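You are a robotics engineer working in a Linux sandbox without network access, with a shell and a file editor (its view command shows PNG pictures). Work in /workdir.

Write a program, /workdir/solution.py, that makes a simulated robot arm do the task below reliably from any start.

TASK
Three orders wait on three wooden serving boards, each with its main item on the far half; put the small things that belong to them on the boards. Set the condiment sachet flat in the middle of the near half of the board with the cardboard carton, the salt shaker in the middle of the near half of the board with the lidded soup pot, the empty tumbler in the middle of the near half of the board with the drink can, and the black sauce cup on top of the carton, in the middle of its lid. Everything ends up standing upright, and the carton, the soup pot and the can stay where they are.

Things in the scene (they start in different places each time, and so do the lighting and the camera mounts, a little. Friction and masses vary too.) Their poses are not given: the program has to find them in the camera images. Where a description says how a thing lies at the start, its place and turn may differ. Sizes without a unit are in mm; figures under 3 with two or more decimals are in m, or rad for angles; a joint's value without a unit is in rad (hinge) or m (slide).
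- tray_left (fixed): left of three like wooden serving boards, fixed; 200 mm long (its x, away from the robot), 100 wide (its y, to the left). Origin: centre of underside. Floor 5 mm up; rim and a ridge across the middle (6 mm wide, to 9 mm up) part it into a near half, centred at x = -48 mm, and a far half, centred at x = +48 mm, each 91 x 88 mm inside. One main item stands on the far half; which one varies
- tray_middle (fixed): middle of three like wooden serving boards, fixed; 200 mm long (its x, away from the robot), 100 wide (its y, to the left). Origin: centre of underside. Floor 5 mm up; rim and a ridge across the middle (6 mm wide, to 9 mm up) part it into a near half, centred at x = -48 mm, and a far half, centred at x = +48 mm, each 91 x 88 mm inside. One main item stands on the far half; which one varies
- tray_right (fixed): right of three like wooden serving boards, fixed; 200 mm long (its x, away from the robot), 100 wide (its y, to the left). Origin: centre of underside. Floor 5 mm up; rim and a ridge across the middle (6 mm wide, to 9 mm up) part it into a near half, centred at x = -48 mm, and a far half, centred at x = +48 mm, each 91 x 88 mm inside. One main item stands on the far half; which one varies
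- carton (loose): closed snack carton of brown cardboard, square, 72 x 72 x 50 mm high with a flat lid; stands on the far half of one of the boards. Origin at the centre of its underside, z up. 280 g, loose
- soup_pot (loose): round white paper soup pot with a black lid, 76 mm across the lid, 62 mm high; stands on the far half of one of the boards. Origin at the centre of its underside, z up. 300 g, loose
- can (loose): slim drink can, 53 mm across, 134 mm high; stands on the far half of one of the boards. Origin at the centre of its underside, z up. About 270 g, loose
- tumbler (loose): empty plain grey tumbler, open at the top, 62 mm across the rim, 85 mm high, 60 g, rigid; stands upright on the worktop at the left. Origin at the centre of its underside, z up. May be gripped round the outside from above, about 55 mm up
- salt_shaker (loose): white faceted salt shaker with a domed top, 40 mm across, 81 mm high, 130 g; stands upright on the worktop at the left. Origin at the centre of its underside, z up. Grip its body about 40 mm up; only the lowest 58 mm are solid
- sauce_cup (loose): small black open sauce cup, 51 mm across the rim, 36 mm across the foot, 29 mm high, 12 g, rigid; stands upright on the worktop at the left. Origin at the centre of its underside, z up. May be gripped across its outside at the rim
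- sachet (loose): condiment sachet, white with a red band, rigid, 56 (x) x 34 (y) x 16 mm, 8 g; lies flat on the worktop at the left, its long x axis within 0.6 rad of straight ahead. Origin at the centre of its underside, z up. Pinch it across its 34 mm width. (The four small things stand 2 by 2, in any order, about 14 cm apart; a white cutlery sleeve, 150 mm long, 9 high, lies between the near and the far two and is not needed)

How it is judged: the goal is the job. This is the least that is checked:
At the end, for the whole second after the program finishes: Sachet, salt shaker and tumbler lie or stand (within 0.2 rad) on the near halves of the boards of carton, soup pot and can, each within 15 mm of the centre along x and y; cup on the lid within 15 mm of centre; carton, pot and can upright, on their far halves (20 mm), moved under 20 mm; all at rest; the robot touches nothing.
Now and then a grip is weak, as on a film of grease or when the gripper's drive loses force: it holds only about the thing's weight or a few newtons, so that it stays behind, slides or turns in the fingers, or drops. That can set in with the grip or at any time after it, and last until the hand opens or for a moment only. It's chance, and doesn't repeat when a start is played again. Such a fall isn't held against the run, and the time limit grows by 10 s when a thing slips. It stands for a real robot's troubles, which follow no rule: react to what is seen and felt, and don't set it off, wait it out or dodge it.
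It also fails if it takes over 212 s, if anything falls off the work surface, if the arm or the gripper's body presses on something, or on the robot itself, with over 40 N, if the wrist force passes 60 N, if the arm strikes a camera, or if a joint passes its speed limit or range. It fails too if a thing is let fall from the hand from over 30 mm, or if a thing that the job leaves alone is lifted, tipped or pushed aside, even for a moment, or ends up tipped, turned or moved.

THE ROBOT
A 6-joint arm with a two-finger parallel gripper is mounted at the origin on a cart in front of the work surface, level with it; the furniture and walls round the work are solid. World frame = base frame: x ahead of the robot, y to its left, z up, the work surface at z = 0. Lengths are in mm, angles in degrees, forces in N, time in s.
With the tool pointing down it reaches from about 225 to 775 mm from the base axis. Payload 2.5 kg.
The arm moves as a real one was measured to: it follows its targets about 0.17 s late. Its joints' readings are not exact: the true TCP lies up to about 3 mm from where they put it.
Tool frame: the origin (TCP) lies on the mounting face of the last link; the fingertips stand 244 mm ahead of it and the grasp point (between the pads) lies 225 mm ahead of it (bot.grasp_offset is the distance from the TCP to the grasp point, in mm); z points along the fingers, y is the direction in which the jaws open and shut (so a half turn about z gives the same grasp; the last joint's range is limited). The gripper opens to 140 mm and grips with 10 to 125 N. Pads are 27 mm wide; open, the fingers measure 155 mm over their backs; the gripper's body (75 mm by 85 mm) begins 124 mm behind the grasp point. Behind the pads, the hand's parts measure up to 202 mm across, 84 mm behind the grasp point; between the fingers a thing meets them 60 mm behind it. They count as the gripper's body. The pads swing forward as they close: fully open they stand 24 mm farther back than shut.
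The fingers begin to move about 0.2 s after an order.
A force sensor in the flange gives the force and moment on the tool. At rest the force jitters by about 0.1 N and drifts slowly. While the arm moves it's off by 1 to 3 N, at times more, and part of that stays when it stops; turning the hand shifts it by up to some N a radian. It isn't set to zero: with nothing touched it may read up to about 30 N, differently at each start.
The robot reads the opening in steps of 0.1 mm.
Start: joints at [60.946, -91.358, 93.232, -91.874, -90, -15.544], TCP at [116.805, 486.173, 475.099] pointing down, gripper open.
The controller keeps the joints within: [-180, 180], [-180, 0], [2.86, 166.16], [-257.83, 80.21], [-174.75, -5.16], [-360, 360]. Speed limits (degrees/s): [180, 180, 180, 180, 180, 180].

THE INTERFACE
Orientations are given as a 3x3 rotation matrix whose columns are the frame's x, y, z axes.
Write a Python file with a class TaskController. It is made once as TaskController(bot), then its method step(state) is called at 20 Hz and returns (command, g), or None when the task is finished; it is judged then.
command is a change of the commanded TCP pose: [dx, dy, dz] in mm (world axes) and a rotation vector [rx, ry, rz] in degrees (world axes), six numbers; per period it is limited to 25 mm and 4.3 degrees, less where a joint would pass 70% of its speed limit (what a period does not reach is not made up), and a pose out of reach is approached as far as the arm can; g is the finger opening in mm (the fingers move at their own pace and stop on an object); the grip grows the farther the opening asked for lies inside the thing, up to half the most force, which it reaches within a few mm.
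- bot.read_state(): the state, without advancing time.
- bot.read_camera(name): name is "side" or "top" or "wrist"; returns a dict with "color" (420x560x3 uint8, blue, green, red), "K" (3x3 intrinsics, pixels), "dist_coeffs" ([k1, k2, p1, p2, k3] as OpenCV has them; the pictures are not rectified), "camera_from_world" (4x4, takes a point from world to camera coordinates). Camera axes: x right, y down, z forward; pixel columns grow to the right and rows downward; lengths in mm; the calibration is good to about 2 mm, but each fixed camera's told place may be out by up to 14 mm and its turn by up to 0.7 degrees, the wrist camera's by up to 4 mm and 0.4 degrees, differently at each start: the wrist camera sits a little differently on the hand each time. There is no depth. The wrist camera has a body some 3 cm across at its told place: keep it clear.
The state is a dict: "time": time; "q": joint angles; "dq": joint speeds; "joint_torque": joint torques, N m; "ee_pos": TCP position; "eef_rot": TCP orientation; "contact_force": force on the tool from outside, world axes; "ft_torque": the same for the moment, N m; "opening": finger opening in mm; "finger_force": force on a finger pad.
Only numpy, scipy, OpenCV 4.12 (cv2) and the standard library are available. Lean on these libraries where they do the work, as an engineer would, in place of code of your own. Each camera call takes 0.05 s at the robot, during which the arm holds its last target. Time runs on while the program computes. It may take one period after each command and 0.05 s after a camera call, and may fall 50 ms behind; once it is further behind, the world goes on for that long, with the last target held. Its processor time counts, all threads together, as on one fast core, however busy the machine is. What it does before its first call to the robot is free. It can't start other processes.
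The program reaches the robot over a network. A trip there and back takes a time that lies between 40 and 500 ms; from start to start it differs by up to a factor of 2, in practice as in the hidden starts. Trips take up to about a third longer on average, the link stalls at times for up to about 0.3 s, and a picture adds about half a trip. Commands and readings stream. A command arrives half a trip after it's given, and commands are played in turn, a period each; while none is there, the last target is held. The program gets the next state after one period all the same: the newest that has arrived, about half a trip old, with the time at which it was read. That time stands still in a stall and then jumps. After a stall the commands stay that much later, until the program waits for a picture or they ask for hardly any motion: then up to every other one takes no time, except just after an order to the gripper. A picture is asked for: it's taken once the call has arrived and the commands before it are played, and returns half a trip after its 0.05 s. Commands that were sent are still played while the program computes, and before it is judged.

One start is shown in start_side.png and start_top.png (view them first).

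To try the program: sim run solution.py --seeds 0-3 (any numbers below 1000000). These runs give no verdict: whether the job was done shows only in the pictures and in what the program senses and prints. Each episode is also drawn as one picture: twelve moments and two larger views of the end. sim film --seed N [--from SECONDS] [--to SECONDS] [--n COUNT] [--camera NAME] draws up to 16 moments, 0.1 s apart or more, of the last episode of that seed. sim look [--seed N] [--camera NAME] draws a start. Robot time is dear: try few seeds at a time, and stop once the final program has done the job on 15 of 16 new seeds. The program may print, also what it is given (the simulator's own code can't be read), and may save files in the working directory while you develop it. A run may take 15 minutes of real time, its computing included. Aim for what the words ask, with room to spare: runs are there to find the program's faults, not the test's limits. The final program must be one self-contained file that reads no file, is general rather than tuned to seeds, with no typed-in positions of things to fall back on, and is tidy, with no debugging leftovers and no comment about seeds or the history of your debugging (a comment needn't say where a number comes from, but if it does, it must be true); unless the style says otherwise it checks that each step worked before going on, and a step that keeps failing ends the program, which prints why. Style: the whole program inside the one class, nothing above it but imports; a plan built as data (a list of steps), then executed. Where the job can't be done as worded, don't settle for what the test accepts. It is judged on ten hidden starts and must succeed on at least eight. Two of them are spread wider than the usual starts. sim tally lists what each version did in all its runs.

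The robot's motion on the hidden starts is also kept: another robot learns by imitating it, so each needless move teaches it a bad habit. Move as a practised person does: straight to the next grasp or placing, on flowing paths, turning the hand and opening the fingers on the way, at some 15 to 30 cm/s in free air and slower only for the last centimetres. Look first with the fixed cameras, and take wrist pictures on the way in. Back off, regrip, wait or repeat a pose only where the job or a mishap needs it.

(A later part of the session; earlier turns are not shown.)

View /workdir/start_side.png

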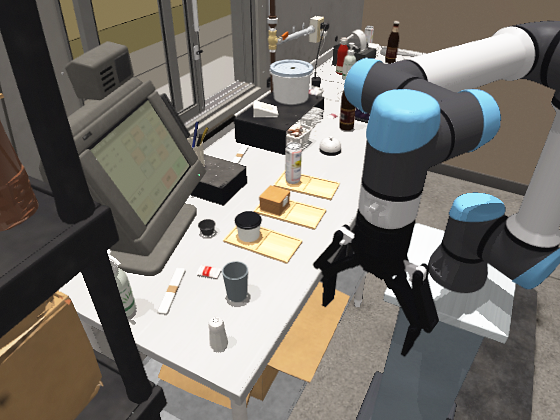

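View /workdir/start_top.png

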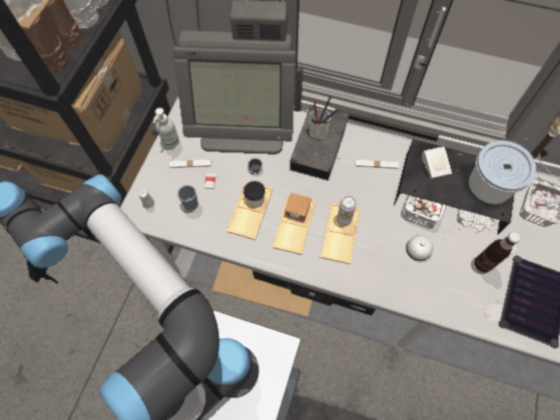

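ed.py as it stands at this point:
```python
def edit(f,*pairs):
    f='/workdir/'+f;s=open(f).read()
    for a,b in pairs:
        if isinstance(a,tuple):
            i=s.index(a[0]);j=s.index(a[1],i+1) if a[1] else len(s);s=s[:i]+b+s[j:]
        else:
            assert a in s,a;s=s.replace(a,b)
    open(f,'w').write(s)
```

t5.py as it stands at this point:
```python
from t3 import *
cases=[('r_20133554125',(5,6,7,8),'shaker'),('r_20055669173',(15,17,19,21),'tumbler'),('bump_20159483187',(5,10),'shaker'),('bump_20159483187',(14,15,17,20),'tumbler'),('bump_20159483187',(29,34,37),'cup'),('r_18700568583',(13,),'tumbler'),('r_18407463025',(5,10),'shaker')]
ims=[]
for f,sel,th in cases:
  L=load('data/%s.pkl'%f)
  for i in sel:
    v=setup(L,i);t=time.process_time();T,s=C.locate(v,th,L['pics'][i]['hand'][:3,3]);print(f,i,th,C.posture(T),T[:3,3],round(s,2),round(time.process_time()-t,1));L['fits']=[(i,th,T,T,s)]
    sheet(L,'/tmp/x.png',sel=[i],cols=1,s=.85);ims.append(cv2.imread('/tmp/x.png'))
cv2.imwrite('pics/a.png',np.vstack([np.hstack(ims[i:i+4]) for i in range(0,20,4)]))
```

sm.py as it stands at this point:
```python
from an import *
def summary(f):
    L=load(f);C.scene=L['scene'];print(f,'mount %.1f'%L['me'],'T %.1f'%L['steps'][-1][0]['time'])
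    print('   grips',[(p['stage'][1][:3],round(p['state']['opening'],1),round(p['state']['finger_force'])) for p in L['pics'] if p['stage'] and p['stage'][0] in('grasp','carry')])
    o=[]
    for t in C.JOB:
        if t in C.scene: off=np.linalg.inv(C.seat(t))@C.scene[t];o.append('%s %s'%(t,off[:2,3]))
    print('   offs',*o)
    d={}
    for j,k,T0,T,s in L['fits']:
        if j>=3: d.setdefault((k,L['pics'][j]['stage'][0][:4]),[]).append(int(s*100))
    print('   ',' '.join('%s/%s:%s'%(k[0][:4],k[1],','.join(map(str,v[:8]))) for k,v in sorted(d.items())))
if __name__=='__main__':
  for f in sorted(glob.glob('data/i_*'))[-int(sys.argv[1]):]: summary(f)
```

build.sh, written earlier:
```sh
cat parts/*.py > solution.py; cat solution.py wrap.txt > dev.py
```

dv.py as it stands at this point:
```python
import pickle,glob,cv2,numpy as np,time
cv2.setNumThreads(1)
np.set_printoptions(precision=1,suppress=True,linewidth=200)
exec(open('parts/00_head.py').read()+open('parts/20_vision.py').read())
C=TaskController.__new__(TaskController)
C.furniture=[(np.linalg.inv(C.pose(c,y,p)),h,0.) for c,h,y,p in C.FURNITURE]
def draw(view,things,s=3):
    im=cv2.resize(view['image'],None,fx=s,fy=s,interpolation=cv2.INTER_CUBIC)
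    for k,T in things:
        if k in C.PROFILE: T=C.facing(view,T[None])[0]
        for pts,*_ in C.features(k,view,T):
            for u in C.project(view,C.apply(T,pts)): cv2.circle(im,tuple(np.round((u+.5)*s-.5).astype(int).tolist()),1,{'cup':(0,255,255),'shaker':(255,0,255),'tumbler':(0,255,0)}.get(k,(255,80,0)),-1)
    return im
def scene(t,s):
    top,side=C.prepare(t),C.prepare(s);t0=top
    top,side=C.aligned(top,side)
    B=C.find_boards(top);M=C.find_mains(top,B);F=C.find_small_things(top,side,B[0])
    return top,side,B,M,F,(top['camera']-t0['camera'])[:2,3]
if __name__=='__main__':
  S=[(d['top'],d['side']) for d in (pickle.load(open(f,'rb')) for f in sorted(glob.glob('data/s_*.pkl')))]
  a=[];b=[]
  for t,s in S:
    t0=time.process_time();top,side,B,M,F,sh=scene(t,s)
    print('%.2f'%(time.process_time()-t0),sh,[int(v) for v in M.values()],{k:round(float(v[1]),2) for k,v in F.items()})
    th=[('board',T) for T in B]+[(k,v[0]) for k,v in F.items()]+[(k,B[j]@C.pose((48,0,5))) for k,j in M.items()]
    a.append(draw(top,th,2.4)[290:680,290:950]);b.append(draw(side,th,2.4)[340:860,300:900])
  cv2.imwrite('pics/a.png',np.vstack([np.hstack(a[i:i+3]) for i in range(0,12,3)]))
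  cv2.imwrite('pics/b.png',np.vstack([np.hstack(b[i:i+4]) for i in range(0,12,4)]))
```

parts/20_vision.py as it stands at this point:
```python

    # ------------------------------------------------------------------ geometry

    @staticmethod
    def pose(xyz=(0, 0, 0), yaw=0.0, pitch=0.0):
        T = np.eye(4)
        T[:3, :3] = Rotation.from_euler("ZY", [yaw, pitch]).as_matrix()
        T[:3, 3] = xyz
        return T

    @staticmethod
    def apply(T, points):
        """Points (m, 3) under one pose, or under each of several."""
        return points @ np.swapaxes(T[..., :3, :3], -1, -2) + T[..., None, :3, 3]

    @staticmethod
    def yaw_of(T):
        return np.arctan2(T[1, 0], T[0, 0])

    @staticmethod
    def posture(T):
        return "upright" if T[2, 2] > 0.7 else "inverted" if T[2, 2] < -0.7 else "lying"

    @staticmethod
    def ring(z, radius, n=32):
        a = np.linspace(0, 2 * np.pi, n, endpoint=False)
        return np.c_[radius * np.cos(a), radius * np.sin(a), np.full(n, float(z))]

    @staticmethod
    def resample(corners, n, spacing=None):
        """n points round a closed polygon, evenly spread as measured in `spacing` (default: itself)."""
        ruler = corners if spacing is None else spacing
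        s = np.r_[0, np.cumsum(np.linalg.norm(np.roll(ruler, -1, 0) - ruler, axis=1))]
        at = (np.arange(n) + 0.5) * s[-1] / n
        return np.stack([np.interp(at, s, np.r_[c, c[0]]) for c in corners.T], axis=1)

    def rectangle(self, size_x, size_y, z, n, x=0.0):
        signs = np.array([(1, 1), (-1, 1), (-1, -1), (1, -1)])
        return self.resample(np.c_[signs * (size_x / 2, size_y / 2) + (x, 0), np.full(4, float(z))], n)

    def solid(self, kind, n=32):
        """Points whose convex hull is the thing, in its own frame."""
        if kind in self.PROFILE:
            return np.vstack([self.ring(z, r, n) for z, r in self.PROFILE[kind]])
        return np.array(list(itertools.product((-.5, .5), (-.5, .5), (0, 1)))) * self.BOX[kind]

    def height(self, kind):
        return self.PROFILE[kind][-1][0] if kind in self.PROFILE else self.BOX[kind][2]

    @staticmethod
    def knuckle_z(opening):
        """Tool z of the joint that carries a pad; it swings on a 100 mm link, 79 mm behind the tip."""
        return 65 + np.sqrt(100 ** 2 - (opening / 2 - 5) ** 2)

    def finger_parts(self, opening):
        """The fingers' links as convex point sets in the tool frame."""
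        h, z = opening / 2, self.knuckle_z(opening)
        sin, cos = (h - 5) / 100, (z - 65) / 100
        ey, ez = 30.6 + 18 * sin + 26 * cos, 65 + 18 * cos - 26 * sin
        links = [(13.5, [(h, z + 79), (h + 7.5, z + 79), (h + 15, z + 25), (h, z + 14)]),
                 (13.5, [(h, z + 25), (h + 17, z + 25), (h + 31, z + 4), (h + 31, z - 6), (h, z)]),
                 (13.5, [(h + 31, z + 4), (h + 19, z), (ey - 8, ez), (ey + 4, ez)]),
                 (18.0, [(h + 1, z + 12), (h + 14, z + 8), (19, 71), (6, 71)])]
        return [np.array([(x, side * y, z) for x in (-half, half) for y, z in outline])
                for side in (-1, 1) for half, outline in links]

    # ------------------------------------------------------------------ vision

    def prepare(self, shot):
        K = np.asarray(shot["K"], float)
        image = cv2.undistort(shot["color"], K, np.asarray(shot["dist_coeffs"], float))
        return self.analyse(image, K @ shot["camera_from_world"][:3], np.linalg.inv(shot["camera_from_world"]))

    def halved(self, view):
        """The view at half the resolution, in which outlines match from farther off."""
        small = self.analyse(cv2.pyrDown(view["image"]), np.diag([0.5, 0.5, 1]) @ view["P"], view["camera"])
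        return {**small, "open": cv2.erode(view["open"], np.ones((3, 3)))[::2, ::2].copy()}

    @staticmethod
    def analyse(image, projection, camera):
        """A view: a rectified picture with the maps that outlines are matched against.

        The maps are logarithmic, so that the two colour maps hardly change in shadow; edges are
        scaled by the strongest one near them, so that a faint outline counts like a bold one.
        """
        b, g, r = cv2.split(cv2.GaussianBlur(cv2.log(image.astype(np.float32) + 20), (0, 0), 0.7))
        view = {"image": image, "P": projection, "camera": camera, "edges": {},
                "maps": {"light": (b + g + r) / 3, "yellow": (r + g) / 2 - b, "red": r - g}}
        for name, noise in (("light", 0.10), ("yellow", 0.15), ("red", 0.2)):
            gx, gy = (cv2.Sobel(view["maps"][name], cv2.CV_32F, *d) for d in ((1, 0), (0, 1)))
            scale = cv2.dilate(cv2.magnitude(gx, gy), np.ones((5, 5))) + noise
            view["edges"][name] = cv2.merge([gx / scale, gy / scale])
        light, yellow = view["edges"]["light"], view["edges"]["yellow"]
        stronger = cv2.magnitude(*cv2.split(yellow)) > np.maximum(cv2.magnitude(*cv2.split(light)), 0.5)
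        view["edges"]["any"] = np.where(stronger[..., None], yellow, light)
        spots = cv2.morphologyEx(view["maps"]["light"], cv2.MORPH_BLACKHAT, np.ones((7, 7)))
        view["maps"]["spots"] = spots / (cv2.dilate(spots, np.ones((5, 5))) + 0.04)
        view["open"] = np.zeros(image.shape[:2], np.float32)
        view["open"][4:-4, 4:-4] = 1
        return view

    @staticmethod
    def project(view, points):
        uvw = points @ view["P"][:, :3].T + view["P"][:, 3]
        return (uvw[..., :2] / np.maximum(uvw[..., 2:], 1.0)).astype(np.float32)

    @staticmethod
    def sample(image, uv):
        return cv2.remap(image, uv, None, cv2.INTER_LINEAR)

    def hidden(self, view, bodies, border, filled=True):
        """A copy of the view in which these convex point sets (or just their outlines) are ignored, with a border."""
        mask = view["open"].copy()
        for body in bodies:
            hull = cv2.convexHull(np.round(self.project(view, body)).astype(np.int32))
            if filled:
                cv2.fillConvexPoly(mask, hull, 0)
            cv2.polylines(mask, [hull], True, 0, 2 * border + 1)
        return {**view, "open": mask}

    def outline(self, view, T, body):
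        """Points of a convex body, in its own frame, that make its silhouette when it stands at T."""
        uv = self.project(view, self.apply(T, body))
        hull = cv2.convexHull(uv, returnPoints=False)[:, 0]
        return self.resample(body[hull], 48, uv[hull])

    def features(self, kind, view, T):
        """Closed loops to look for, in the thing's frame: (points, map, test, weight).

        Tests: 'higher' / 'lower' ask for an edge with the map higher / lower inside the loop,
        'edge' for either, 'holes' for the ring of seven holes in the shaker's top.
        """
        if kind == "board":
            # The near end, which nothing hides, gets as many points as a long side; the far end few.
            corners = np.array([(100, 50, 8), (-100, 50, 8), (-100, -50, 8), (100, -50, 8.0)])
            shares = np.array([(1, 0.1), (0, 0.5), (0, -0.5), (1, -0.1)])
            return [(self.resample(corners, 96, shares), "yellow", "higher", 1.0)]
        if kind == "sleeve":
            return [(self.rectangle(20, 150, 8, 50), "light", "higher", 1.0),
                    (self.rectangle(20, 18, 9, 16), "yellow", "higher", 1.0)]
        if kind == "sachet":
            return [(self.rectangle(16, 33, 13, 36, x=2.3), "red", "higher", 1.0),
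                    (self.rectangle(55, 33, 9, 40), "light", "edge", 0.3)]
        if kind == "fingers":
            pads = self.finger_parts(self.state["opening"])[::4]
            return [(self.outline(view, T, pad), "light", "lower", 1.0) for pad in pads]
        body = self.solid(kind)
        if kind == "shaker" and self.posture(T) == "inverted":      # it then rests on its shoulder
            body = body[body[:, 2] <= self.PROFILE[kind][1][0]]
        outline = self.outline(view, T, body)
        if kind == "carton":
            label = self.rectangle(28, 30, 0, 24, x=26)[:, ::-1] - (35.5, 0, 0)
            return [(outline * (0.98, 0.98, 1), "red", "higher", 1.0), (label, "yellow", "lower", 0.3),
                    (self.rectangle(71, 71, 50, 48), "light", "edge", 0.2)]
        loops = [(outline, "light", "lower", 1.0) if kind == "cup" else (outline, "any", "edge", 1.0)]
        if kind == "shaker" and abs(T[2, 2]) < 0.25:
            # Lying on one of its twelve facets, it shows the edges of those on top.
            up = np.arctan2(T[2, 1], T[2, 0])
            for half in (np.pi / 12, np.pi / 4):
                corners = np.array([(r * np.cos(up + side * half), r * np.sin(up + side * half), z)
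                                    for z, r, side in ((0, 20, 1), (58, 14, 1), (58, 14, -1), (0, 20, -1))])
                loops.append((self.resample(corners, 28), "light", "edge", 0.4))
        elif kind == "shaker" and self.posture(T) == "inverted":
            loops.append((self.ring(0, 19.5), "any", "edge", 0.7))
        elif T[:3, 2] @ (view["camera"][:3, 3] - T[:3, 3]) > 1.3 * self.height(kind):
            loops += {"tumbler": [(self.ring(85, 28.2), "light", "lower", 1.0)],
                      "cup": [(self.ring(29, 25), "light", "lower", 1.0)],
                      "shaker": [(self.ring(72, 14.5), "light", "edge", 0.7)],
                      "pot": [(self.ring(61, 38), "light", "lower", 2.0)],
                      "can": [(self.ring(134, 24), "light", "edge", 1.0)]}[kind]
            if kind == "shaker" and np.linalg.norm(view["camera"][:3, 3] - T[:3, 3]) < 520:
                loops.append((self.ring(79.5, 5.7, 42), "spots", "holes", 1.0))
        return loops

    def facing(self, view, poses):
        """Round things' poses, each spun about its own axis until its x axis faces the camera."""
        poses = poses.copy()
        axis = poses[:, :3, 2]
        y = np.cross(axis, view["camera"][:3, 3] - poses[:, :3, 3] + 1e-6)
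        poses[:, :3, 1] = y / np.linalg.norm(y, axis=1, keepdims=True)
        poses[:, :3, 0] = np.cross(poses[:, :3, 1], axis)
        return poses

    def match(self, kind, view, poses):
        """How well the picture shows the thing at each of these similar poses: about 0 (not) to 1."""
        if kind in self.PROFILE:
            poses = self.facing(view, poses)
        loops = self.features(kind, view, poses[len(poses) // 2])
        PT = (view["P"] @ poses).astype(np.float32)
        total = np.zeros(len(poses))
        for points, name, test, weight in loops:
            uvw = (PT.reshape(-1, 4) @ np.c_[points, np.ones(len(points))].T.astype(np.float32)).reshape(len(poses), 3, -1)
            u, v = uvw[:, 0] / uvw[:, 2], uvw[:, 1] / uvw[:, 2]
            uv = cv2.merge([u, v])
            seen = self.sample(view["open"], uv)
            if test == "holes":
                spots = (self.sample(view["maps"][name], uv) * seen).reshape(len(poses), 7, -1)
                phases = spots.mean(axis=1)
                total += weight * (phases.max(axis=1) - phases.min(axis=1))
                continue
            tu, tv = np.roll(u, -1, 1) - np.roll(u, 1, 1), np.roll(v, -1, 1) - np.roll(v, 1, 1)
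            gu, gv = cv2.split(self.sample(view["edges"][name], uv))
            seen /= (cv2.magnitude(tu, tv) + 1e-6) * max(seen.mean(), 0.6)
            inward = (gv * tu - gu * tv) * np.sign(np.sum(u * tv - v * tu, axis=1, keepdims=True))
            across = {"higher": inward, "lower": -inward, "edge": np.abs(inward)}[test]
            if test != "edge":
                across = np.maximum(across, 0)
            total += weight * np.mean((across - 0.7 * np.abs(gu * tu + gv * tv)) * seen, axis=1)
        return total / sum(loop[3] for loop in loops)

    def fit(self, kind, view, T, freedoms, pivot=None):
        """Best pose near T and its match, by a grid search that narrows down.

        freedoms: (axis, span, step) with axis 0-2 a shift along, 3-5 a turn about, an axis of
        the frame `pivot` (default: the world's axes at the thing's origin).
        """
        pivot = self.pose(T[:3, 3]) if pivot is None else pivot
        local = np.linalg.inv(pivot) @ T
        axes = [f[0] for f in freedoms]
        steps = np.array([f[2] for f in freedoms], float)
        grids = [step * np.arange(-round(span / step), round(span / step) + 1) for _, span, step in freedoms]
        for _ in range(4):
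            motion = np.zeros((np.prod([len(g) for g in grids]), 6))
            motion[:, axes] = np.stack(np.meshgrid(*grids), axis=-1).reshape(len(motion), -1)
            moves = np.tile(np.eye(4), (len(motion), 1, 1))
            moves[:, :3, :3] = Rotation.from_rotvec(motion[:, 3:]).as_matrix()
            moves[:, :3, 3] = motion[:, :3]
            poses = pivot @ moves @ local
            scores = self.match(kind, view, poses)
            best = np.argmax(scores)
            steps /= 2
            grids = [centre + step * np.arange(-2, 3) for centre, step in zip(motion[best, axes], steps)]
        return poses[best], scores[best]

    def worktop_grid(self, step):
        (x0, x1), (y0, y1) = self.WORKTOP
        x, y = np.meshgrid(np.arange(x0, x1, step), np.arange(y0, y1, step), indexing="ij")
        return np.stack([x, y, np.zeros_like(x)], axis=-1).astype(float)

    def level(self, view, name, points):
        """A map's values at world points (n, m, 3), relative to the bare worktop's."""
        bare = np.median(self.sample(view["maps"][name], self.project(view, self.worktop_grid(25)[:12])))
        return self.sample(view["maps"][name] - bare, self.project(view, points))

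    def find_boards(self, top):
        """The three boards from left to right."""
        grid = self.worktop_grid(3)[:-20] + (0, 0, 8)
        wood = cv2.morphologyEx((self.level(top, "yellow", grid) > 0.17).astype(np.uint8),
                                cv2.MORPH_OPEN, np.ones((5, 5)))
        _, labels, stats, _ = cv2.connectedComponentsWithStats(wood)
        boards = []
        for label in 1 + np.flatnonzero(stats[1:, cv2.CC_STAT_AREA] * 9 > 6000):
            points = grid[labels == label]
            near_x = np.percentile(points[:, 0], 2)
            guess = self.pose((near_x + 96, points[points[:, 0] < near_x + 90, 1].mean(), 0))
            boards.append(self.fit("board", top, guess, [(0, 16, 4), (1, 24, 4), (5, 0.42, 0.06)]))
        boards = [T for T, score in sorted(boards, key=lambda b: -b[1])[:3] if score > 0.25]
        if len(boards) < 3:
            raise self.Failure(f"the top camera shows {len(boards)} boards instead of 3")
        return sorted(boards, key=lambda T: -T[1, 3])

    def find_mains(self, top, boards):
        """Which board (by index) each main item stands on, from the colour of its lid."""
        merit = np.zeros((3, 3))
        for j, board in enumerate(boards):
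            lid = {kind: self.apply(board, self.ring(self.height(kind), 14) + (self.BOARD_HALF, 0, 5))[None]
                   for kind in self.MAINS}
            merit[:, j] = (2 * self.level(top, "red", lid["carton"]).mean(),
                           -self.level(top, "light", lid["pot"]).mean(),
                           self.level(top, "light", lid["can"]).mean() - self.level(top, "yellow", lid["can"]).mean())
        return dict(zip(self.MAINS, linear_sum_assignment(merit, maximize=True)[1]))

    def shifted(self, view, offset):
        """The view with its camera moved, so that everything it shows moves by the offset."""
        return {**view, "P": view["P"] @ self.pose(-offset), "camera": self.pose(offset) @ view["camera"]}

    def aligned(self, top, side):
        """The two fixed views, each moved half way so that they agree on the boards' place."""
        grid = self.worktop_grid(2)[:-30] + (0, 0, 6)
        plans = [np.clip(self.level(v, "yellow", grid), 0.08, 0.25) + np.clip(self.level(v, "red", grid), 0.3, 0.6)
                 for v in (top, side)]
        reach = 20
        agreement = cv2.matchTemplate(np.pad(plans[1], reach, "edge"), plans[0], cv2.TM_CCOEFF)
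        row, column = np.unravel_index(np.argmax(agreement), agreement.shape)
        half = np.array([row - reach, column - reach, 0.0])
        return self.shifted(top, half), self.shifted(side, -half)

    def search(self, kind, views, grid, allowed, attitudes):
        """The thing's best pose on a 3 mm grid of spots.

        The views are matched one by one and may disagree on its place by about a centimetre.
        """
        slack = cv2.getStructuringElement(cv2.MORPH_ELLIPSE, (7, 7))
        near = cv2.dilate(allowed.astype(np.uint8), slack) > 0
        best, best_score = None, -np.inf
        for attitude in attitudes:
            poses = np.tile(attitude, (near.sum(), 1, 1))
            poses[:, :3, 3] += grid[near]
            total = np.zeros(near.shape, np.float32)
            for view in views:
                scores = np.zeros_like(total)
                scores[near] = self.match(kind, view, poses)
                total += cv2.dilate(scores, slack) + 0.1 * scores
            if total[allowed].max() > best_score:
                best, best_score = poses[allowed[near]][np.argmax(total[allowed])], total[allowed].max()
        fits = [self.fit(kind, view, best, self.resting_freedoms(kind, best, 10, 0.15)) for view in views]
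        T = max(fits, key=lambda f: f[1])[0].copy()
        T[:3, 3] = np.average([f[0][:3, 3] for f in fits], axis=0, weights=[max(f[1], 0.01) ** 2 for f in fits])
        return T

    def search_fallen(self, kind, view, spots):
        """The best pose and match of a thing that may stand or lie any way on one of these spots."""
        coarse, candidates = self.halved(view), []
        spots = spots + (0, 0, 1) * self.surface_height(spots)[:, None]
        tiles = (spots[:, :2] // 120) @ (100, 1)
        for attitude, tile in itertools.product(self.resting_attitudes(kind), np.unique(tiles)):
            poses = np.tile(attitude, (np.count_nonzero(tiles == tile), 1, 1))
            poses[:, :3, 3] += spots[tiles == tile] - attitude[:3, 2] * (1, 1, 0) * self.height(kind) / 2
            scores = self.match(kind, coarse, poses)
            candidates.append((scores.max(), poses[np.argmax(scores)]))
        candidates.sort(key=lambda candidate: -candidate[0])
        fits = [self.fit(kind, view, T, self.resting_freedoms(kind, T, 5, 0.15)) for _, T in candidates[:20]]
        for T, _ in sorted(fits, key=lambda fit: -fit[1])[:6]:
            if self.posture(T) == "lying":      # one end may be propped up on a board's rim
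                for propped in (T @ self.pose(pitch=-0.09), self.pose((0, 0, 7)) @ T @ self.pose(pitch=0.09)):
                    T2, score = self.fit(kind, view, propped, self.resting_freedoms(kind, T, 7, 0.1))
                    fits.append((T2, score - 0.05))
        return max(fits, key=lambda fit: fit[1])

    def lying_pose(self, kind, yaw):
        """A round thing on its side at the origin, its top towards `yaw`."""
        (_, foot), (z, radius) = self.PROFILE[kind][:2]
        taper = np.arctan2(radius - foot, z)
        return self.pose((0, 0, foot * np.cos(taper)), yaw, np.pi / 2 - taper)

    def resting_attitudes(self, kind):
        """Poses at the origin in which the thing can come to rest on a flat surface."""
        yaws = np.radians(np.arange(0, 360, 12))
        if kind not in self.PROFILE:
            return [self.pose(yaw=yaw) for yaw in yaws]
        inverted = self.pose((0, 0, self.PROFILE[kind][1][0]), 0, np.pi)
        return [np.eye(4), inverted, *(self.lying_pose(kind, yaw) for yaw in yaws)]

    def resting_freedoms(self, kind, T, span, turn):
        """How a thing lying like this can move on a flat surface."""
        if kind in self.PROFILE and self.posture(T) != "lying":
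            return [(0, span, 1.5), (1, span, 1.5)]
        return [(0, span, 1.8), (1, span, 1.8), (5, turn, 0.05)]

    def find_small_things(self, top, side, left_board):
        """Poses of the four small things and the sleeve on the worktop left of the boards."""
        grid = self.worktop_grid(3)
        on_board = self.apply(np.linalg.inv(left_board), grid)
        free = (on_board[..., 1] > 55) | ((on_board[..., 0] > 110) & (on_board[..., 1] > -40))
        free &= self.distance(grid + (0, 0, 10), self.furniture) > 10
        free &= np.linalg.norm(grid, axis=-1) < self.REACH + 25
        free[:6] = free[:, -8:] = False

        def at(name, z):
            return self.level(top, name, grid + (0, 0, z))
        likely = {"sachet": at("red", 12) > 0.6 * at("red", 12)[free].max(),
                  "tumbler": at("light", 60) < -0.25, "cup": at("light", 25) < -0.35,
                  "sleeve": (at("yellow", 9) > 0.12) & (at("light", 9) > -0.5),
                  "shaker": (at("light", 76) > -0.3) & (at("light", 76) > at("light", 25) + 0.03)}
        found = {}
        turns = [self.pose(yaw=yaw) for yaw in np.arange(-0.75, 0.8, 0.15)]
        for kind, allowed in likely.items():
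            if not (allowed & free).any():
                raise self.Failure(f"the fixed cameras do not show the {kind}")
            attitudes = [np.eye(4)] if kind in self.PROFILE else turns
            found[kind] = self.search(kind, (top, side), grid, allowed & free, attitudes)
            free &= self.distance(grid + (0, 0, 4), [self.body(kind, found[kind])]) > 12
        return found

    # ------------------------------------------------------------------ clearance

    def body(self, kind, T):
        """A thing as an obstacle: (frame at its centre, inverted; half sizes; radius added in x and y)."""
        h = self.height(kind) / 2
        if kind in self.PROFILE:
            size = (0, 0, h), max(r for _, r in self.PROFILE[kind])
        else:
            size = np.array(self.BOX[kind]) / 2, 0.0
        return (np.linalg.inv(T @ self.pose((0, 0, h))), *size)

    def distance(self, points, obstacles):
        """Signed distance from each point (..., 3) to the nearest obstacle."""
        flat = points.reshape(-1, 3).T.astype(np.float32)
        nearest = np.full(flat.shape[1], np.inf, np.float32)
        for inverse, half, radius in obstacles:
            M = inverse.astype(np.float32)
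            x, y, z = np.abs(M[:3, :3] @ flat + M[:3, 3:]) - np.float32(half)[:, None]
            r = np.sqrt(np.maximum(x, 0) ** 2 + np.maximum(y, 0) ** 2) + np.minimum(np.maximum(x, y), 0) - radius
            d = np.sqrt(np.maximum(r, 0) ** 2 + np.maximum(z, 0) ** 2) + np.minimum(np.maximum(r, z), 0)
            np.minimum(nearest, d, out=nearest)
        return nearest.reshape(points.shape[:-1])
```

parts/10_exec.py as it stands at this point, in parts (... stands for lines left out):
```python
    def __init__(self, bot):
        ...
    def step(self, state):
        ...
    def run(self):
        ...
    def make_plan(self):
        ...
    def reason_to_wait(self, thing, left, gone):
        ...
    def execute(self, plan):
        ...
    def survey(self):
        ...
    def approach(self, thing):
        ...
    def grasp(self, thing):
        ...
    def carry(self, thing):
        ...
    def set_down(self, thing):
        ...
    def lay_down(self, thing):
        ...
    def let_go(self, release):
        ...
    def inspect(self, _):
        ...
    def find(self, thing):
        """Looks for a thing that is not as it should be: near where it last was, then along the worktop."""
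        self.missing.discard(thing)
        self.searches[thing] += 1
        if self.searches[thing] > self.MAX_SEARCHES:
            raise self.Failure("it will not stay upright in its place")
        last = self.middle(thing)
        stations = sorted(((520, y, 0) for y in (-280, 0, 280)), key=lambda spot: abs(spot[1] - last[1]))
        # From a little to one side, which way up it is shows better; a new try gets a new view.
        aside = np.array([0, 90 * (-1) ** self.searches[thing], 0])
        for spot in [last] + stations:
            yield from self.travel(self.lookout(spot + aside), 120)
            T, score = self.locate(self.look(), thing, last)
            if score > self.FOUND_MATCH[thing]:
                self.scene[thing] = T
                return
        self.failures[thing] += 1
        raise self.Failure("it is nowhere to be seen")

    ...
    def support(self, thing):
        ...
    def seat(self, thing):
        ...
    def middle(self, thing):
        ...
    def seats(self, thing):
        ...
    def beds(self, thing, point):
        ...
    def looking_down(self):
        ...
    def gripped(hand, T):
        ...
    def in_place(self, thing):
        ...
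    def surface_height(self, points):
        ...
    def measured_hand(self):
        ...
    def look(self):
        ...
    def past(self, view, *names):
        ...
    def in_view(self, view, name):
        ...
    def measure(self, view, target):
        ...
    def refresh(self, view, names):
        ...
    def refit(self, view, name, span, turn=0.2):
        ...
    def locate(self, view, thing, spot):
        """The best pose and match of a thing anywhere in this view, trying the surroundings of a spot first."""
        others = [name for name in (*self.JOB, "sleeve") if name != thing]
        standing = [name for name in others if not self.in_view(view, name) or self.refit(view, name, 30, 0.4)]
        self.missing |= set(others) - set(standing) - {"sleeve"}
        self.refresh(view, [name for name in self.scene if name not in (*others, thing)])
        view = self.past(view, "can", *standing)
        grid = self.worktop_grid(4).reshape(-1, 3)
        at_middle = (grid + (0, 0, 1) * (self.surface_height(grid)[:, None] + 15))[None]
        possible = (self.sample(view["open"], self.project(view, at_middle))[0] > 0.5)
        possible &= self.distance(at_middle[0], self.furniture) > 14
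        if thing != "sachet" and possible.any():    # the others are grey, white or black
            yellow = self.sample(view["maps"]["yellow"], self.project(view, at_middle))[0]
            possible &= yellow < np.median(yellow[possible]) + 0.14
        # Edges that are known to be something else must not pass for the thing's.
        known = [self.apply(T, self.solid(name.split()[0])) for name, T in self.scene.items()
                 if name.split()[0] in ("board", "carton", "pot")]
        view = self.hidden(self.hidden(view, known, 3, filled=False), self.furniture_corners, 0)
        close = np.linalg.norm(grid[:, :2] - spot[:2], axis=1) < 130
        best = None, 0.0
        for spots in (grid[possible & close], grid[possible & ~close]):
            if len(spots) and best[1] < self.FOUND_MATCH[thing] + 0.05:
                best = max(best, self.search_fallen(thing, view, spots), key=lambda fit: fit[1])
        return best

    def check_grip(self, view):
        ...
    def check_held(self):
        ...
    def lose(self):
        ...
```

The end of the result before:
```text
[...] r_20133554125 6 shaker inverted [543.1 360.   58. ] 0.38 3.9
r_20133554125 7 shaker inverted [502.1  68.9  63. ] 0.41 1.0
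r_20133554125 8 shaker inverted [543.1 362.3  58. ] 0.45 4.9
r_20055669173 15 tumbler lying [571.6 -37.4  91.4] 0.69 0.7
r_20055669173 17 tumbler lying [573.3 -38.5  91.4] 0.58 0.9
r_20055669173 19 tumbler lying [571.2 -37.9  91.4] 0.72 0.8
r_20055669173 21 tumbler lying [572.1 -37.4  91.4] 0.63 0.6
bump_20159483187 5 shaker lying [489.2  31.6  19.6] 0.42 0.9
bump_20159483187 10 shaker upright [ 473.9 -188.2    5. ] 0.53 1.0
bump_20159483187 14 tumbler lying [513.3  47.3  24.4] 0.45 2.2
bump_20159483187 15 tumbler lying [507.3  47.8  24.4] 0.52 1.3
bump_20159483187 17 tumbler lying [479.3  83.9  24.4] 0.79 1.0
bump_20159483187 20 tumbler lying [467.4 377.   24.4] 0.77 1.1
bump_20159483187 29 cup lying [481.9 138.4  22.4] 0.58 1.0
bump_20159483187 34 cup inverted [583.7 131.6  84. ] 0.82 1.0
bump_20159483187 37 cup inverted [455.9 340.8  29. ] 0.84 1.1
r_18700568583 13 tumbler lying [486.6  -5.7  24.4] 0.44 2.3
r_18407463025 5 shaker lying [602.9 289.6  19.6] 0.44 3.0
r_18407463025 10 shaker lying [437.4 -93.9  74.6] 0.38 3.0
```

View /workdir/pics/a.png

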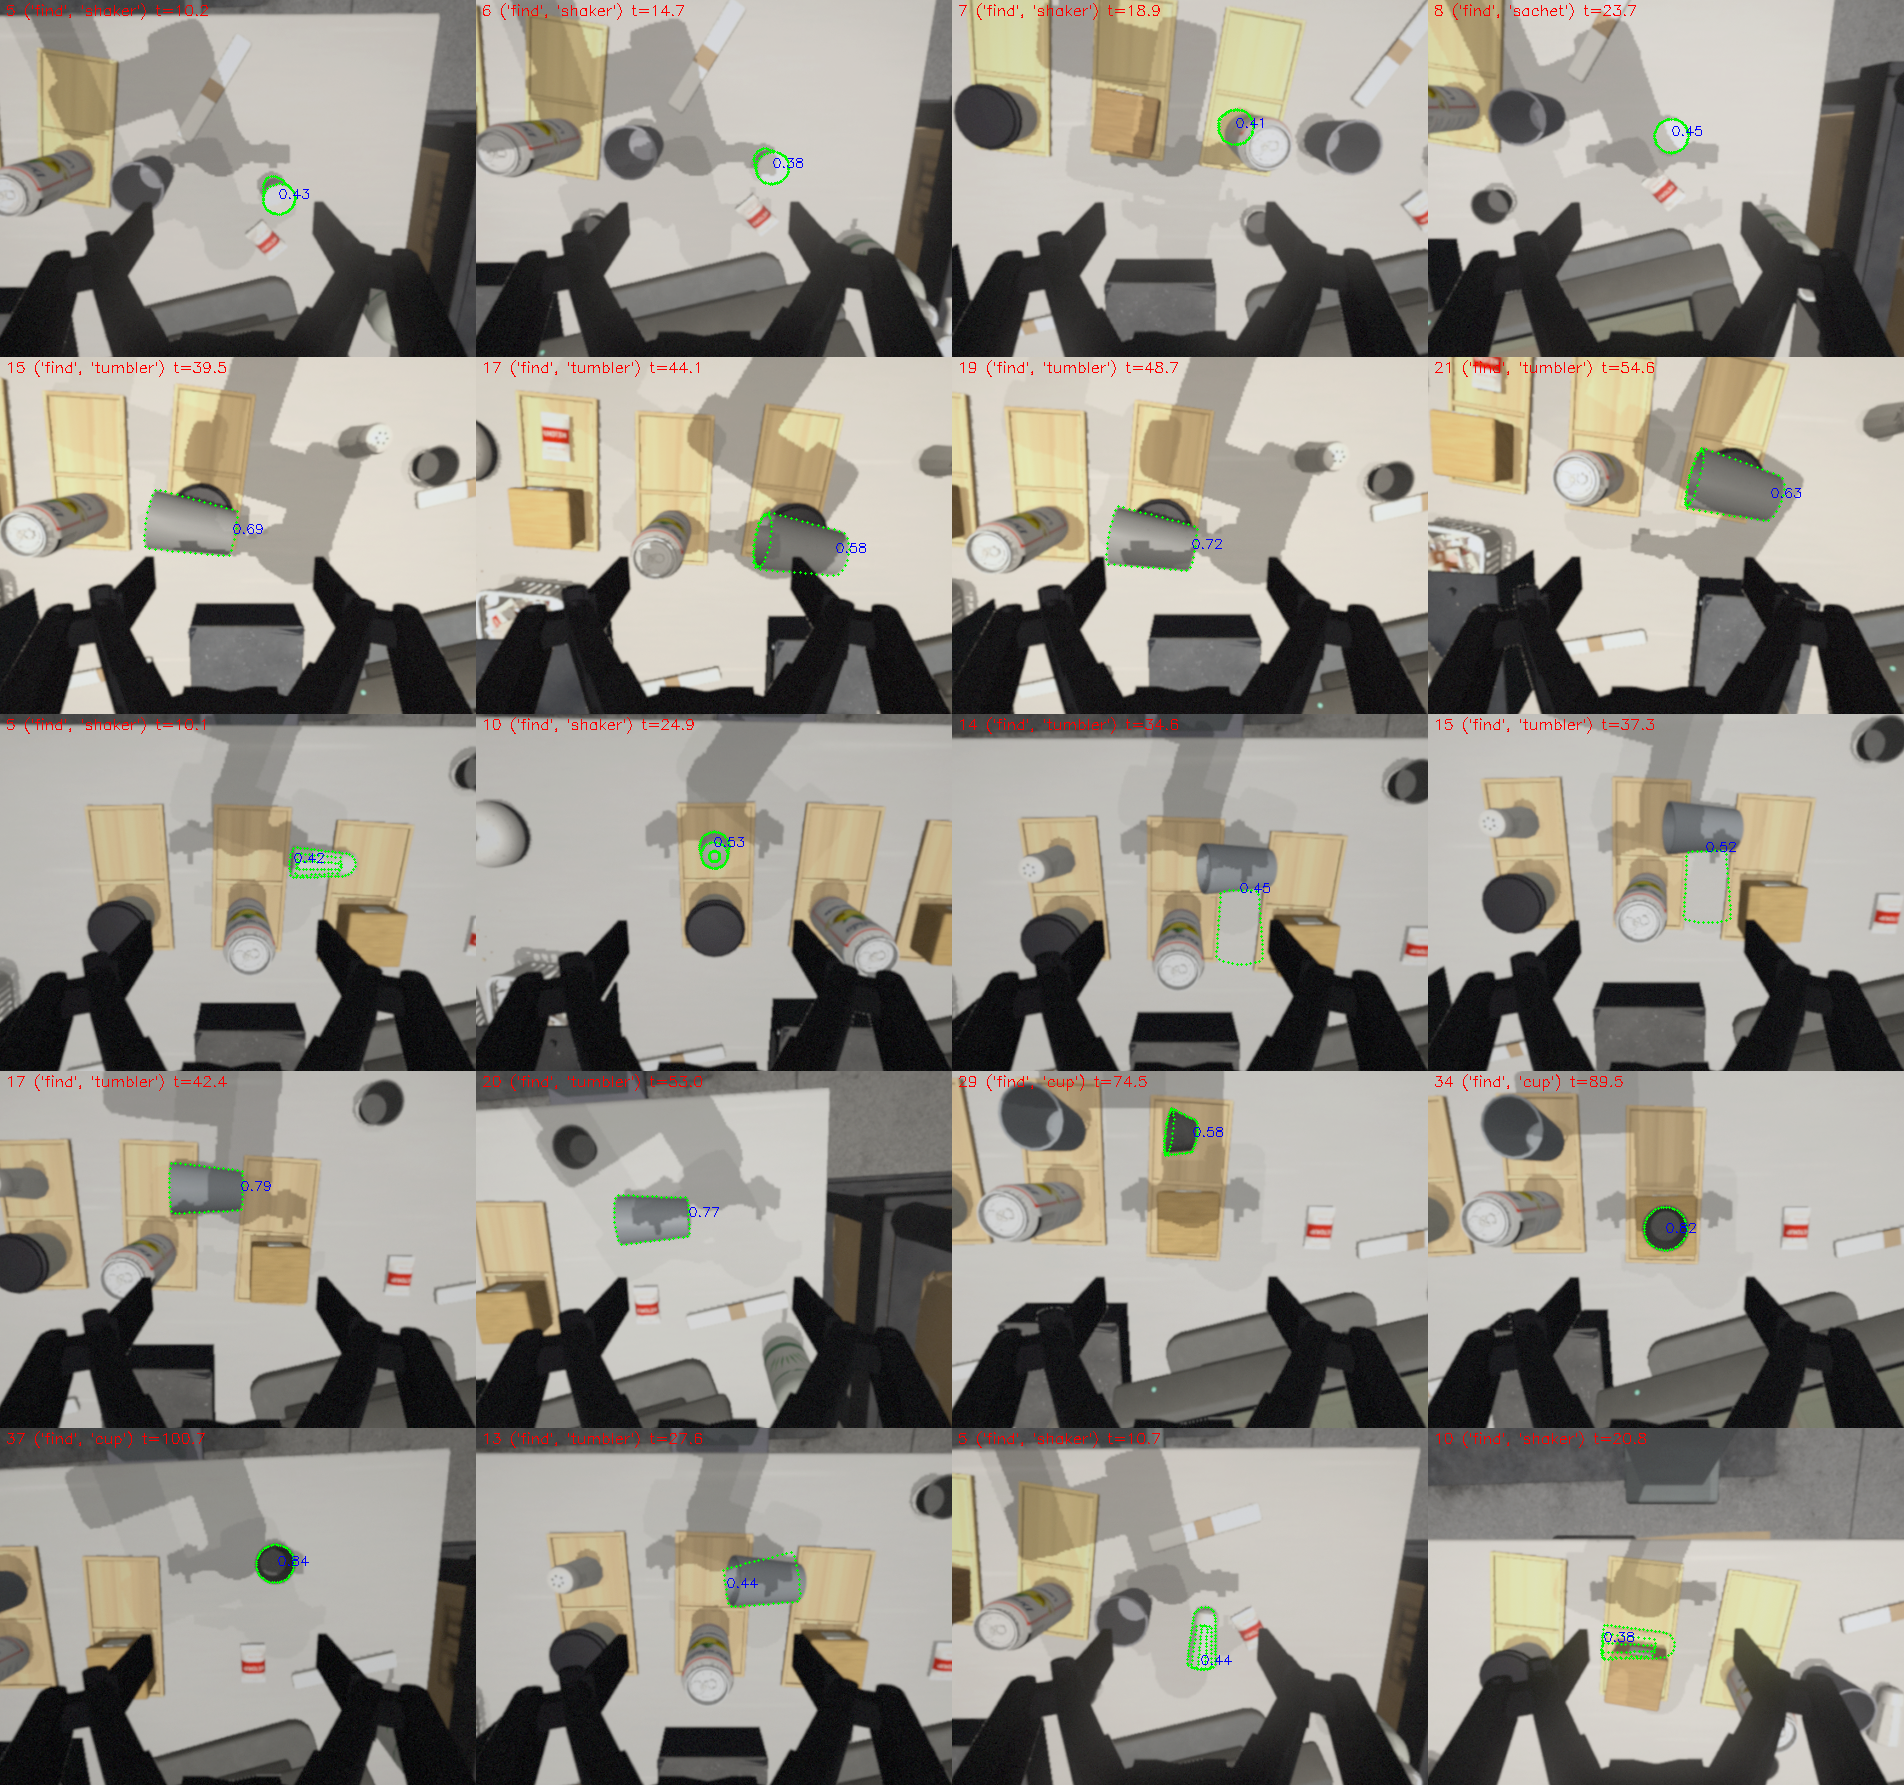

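```bash
cd /workdir; python3 - <<'E'
from ed import edit
edit('parts/20_vision.py',
(('        if kind == "shaker" and abs(T','        return loops'),'''        to_camera = view["camera"][:3, 3] - T[:3, 3]
        top_shows = T[:3, 2] @ to_camera / np.linalg.norm(to_camera)
        close = np.linalg.norm(to_camera) < 520
        if top_shows > 0.45:
            loops.append({"tumbler": (self.ring(85, 28.2), "light", "lower", 1.0),
                          "cup": (self.ring(29, 25), "light", "lower", 1.0),
                          "shaker": (self.ring(72, 14.5), "light", "edge", 0.7),
                          "pot": (self.ring(61, 38), "light", "lower", 2.0),
                          "can": (self.ring(134, 24), "light", "edge", 1.0)}[kind])
            if close and kind == "shaker":
                loops.append((self.ring(79.5, 5.7, 42), "spots", "holes", 1.0))
            if close and kind == "cup" and top_shows > 0.85:
                loops.append((self.ring(1.5, 17), "light", "higher", 0.7))
        elif top_shows < -0.7:
            loops.append((self.ring(0, self.PROFILE[kind][0][1] - 0.3), "light", "higher", 0.5))
        if kind == "shaker" and self.posture(T) == "lying":
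            # Lying on one of its twelve facets, it shows the edges of those on top.
            up = np.arctan2(T[2, 1], T[2, 0])
            for half in (np.pi / 12, np.pi / 4):
                corners = np.array([(r * np.cos(up + side * half), r * np.sin(up + side * half), z)
                                    for z, r, side in ((0, 20, 1), (58, 14, 1), (58, 14, -1), (0, 20, -1))])
                loops.append((self.resample(corners, 28), "light", "edge", 0.4))
'''),
('''        fits = [self.fit(kind, view, T, self.resting_freedoms(kind, T, 5, 0.15)) for _, T in candidates[:20]]
''','''        bare = self.bare_worktop(view)
        likely = itertools.islice((T for _, T in candidates if self.colour_fits(kind, view, T, bare)), 16)
        fits = [self.fit(kind, view, T, self.resting_freedoms(kind, T, 5, 0.15)) for T in likely]
'''),
('''        return max(fits, key=lambda fit: fit[1])

''','''        return max(fits, key=lambda fit: fit[1], default=(None, 0.0))

    def bare_worktop(self, view):
        """The light and yellow levels of the sunlit worktop in a wrist picture."""
        uv = self.project(view, self.worktop_grid(15))
        shown = self.sample(view["open"], uv) > 0.5
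        return [np.percentile(self.sample(view["maps"][name], uv)[shown], share) if shown.any() else 0.0
                for name, share in (("light", 75), ("yellow", 30))]

    def colour_fits(self, kind, view, T, bare):
        """Whether the inside of a round thing's outline is free of wood, and dark unless it is the shaker."""
        if kind not in self.PROFILE:
            return True
        body = self.solid(kind, 12)
        uv = self.project(view, self.apply(T, 0.35 * body.mean(axis=0) + 0.65 * body))[None]
        light, yellow = (self.sample(view["maps"][name], uv) - level for name, level in zip(("light", "yellow"), bare))
        return np.mean(yellow > 0.14) < 0.2 and (kind == "shaker" or np.median(light) < -0.18)

'''))
edit('parts/10_exec.py',
('''        possible &= self.distance(at_middle[0], self.furniture) > 14
''','''        possible &= self.distance(at_middle[0], self.obstacles([thing, *others], boards=False)) > 13
'''),
('''            yellow = self.sample(view["maps"]["yellow"], self.project(view, at_middle))[0]
            possible &= yellow < np.median(yellow[possible]) + 0.14
''','''            yellow = self.sample(view["maps"]["yellow"], self.project(view, at_middle))[0]
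            possible &= yellow < self.bare_worktop(view)[1] + 0.14
'''),('if thing != "sachet" and possible.any():    # the others are grey, white or black','if thing in self.PROFILE:       # grey, white or black: not where the picture shows wood'),
("np.array([0, 90 * (-1)","np.array([0, 100 * (-1)"))
E
sh build.sh; OMP_NUM_THREADS=1 python3 t5.py; sim run dev.py --seeds 8-15; python3 sm.py 8
```

```text
r_20133554125 5 shaker inverted [542.1 361.2  58. ] 0.42 4.5
r_20133554125 6 shaker inverted [792.1 515.8  58. ] 0.38 3.9
r_20133554125 7 shaker lying [ 440.3 -132.5   19.6] 0.27 3.7
r_20133554125 8 shaker inverted [543.2 362.3  58. ] 0.46 2.1
r_20055669173 15 tumbler lying [571.5 -37.4  91.4] 0.69 0.5
r_20055669173 17 tumbler lying [571.9 -40.6  98.4] 0.63 0.7
r_20055669173 19 tumbler lying [571.2 -37.9  91.4] 0.72 0.7
r_20055669173 21 tumbler lying [572.1 -37.6  91.4] 0.69 0.8
bump_20159483187 5 shaker lying [489.2  31.6  19.6] 0.42 1.2
bump_20159483187 10 shaker upright [ 473.9 -188.2    5. ] 0.53 1.0
bump_20159483187 14 tumbler lying [480.4  81.7  24.4] 0.7 0.6
bump_20159483187 15 tumbler lying [479.1  81.9  24.4] 0.69 1.1
bump_20159483187 17 tumbler lying [479.3  83.9  24.4] 0.79 0.8
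bump_20159483187 20 tumbler lying [467.4 377.   24.4] 0.77 2.8
bump_20159483187 29 cup lying [480.7 138.   22.4] 0.7 2.0
bump_20159483187 34 cup upright [579.1 131.8  55. ] 0.73 1.0
bump_20159483187 37 cup upright [453.6 337.5   0. ] 0.73 1.0
r_18700568583 13 tumbler lying [479.8  82.6  24.4] 0.71 0.7
r_18407463025 5 shaker lying [602.9 289.6  19.6] 0.44 1.3
r_18407463025 10 shaker lying [603.8 287.2  19.6] 0.33 3.5
seed 8: ran (49.66 s, 2.63 s of it while the program computed)
  peaks (forces smoothed over 0.04 s; joint_speed as a share of its limit): {'wrist_N': 8.39, 'joint_speed': 0.6}
  printed:
    /workdir/data/i_20807746494.pkl
    carry (shaker) failed: it slipped out of the fingers
    Done: all four things are in place.
seed 9: ran (41.46 s, 0.83 s of it while the program computed)
  peaks (forces smoothed over 0.04 s; joint_speed as a share of its limit): {'wrist_N': 5.82, 'joint_speed': 0.48}
  printed:
    /workdir/data/i_20807697678.pkl
    Done: all four things are in place.
seed 10: ran (43.3 s, 0.92 s of it while the program computed)
  peaks (forces smoothed over 0.04 s; joint_speed as a share of its limit): {'wrist_N': 8.63, 'joint_speed': 0.55}
  printed:
    /workdir/data/i_20807743416.pkl
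    Done: all four things are in place.
seed 11: ran (42.64 s, 1.03 s of it while the program computed)
  peaks (forces smoothed over 0.04 s; joint_speed as a share of its limit): {'wrist_N': 9.56, 'joint_speed': 0.56}
  printed:
    /workdir/data/i_20807688292.pkl
    Done: all four things are in place.
seed 12: ran (42.32 s, 2.31 s of it while the program computed)
  peaks (forces smoothed over 0.04 s; joint_speed as a share of its limit): {'wrist_N': 10.24, 'joint_speed': 0.57}
  printed:
    /workdir/data/i_20896227308.pkl
    Done: all four things are in place.
seed 13: ran (43.47 s, 1.35 s of it while the program computed)
  peaks (forces smoothed over 0.04 s; joint_speed as a share of its limit): {'wrist_N': 9.62, 'joint_speed': 0.52}
  printed:
    /workdir/data/i_20916265870.pkl
    Done: all four things are in place.
seed 14: ran (41.37 s, 1.66 s of it while the program computed)
  peaks (forces smoothed over 0.04 s; joint_speed as a share of its limit): {'wrist_N': 5.85, 'joint_speed': 0.55}
  printed:
    /workdir/data/i_20927044316.pkl
    Done: all four things are in place.
seed 15: ran (44.93 s, 1.1 s of it while the program computed)
  peaks (forces smoothed over 0.04 s; joint_speed as a share of its limit): {'wrist_N': 7.84, 'joint_speed': 0.44}
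  printed:
    /workdir/data/i_20962991757.pkl
    Done: all four things are in place.
seed 8 drawn, picture: /workdir/pics/film_44_8.png
seed 9 drawn, picture: /workdir/pics/film_44_9.png
seed 10 drawn, picture: /workdir/pics/film_44_10.png
seed 11 drawn, picture: /workdir/pics/film_44_11.png
seed 12 drawn, picture: /workdir/pics/film_44_12.png
seed 13 drawn, picture: /workdir/pics/film_44_13.png
seed 14 drawn, picture: /workdir/pics/film_44_14.png
seed 15 drawn, picture: /workdir/pics/film_44_15.png
8 run
data/i_20807688292.pkl mount 0.8 T 40.2
   grips [('sha', 32.5, 43), ('sha', 32.5, 42), ('cup', 47.2, 32), ('cup', 47.1, 32), ('sac', 32.5, 26), ('sac', 32.4, 26), ('tum', 59.7, 33), ('tum', 59.7, 33)]
   offs sachet [-1.3  3.2] shaker [-0.7 -0.3] tumbler [ 0.4 -0.8] cup [ 1.3 -0.6]
    boar/carr:63,61,73,64,64,69 boar/set_:56,58,68 can/carr:34 cart/carr:30 cart/set_:39 cup/appr:43,61 cup/carr:63 cup/gras:63 cup/set_:61 pot/carr:46 sach/appr:57,63 sach/carr:61 sach/gras:59 sach/insp:59 sach/set_:55 shak/appr:42 shak/carr:45 shak/gras:37 shak/set_:46 slee/appr:50 tumb/appr:56 tumb/carr:50 tumb/gras:43 tumb/insp:67 tumb/set_:53
data/i_20807697678.pkl mount 0.7 T 39.0
   grips [('tum', 59.3, 25), ('tum', 59.3, 25), ('sac', 32.4, 26), ('sac', 32.4, 26), ('cup', 47.1, 31), ('cup', 49.2, 4), ('sha', 32.5, 40), ('sha', 32.4, 40)]
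   offs sachet [-0.6  1.9] shaker [ 0.4 -0.7] tumbler [ 0.8 -0.5] cup [ 0.1 -0.3]
    boar/carr:69,60,66,54,73,67 boar/set_:70,59,57 cart/carr:33 cart/set_:41 cup/appr:51,55,68 cup/carr:72 cup/gras:70 cup/set_:68 pot/appr:58 pot/carr:58 sach/appr:62,61 sach/carr:51 sach/gras:47 sach/insp:59 sach/set_:50 shak/appr:44,46,38 shak/carr:39 shak/gras:30 shak/insp:46 shak/set_:44 slee/appr:40,39 tumb/appr:49 tumb/carr:66 tumb/gras:64 tumb/set_:66
data/i_20807743416.pkl mount -3.1 T 40.9
   grips [('cup', 47.2, 32), ('cup', 47.1, 32), ('sac', 32.4, 25), ('sac', 32.4, 25), ('tum', 60.3, 50), ('tum', 60.2, 50), ('sha', 32.5, 41), ('sha', 32.5, 40)]
   offs sachet [-0.4 -0.3] shaker [0.6 0.1] tumbler [-1.1  0.5] cup [ 0.2 -0.6]
    boar/appr:64 boar/carr:72,64,57,68,68,68 boar/set_:53,67,63 can/carr:33 cart/carr:34 cart/set_:40 cup/appr:65 cup/carr:47 cup/gras:62 cup/set_:49 sach/appr:53,64 sach/carr:71 sach/gras:73 sach/set_:69 shak/appr:37,39 shak/carr:41 shak/gras:39 shak/insp:48 shak/set_:49 slee/appr:37 tumb/appr:53,53 tumb/carr:46 tumb/gras:48 tumb/insp:61 tumb/set_:50
data/i_20807746494.pkl mount -2.4 T 47.0
   grips [('tum', 60.2, 49), ('tum', 60.2, 49), ('sha', 33.7, 24), ('sha', 32.5, 40), ('sha', 32.4, 40), ('sac', 32.5, 26), ('sac', 32.4, 26), ('cup', 47.1, 31), ('cup', 47.1, 31)]
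   offs sachet [-1.1  1. ] shaker [-4. -0.] tumbler [-1.4 -0.2] cup [0.3 1.3]
    boar/appr:70 boar/carr:71,65,57,67,75 boar/set_:70,64,62 cart/carr:39 cart/find:40 cart/set_:46 cup/appr:62 cup/carr:58 cup/find:59 cup/gras:63 cup/insp:61 cup/set_:59 pot/carr:53 sach/appr:62,63 sach/carr:54 sach/find:67 sach/gras:55 sach/insp:68 sach/set_:54 shak/appr:46,42,24,18,20,18,16,16 shak/carr:39 shak/find:43,25,28,24,23,19,23,20 shak/gras:46,45 shak/insp:48 shak/set_:45 slee/appr:40 slee/find:43 tumb/appr:56 tumb/carr:65 tumb/gras:69 tumb/set_:70
data/i_20896227308.pkl mount -3.9 T 40.0
   grips [('sha', 32.8, 46), ('sha', 32.7, 45), ('tum', 60.3, 53), ('tum', 60.3, 53), ('cup', 47.1, 31), ('cup', 47.1, 31), ('sac', 32.4, 26), ('sac', 32.4, 26)]
   offs sachet [0.7 3.1] shaker [0.1 2.5] tumbler [-1.2  1.2] cup [2.1 1.5]
    boar/carr:69,60,69,57,77,67 boar/set_:65,70,59 cart/carr:37 cart/set_:44 cup/appr:76,67 cup/carr:60 cup/gras:66 cup/insp:55 cup/set_:64 sach/appr:51,62 sach/carr:50 sach/gras:52 sach/insp:60 sach/set_:54 shak/appr:47 shak/carr:39 shak/gras:41 shak/set_:45 slee/appr:11,36 tumb/appr:71,59 tumb/carr:68 tumb/gras:66 tumb/insp:72 tumb/set_:70
data/i_20916265870.pkl mount 1.4 T 40.9
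   grips [('tum', 59.4, 26), ('tum', 59.4, 27), ('cup', 47.1, 29), ('cup', 47.1, 29), ('sac', 32.5, 26), ('sac', 32.4, 26), ('sha', 32.7, 45), ('sha', 32.7, 44)]
   offs sachet [-1.6  3.7] shaker [-0.2  1.1] tumbler [ 0.7 -0.1] cup [ 0.4 -0.2]
    boar/carr:69,53,74,51,65,67 boar/set_:69,59,56 can/carr:40 cart/carr:32 cart/set_:36 cup/appr:70,71 cup/carr:52 cup/gras:69 cup/set_:57 pot/appr:56 pot/carr:63 sach/appr:67,64 sach/carr:48 sach/gras:51 sach/insp:60 sach/set_:52 shak/appr:35,42 shak/carr:34 shak/gras:35 shak/insp:50 shak/set_:37 slee/appr:35 tumb/appr:56 tumb/carr:68 tumb/gras:59 tumb/set_:70
data/i_20927044316.pkl mount 0.2 T 39.2
   grips [('tum', 59.3, 24), ('tum', 59.3, 24), ('sha', 32.8, 47), ('sha', 32.8, 46), ('sac', 32.4, 26), ('sac', 32.4, 26), ('cup', 47.1, 31), ('cup', 47.1, 31)]
   offs sachet [-1.  -0.3] shaker [-3.8 -1. ] tumbler [0.4 0.3] cup [-0.4 -0.1]
    boar/appr:58 boar/carr:65,60,68,56,64,72 boar/set_:69,55,58 cart/appr:37 cart/carr:37,33 cart/set_:40 cup/appr:58,59,70 cup/carr:62 cup/gras:69 cup/insp:62 cup/set_:56 pot/carr:55 sach/appr:53,61 sach/carr:50 sach/gras:49 sach/insp:65 sach/set_:53 shak/appr:40 shak/carr:38 shak/gras:34 shak/insp:46 shak/set_:48 slee/appr:40,36,35 tumb/appr:64 tumb/carr:60 tumb/gras:59 tumb/set_:61
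data/i_20962991757.pkl mount -6.4 T 42.5
   grips [('cup', 47.1, 30), ('cup', 47.1, 30), ('sac', 32.4, 26), ('sac', 32.4, 26), ('tum', 59.7, 33), ('tum', 59.7, 33), ('sha', 32.7, 45), ('sha', 32.7, 44)]
   offs sachet [-0.3  1. ] shaker [0.3 0.7] tumbler [-2.2 -1.8] cup [0.  1.4]
    boar/carr:72,65,69,66,63,65 boar/set_:57,70,69 can/carr:42 cart/carr:27 cart/set_:40 cup/appr:71 cup/carr:49,46,44,50,56,50,20,26 cup/gras:72 cup/set_:56 sach/appr:57,58 sach/carr:44 sach/gras:44 sach/set_:49 shak/appr:43,47 shak/carr:39 shak/gras:44 shak/insp:49 shak/set_:44 slee/appr:38 tumb/appr:59 tumb/carr:72 tumb/gras:67 tumb/insp:72 tumb/set_:73
```

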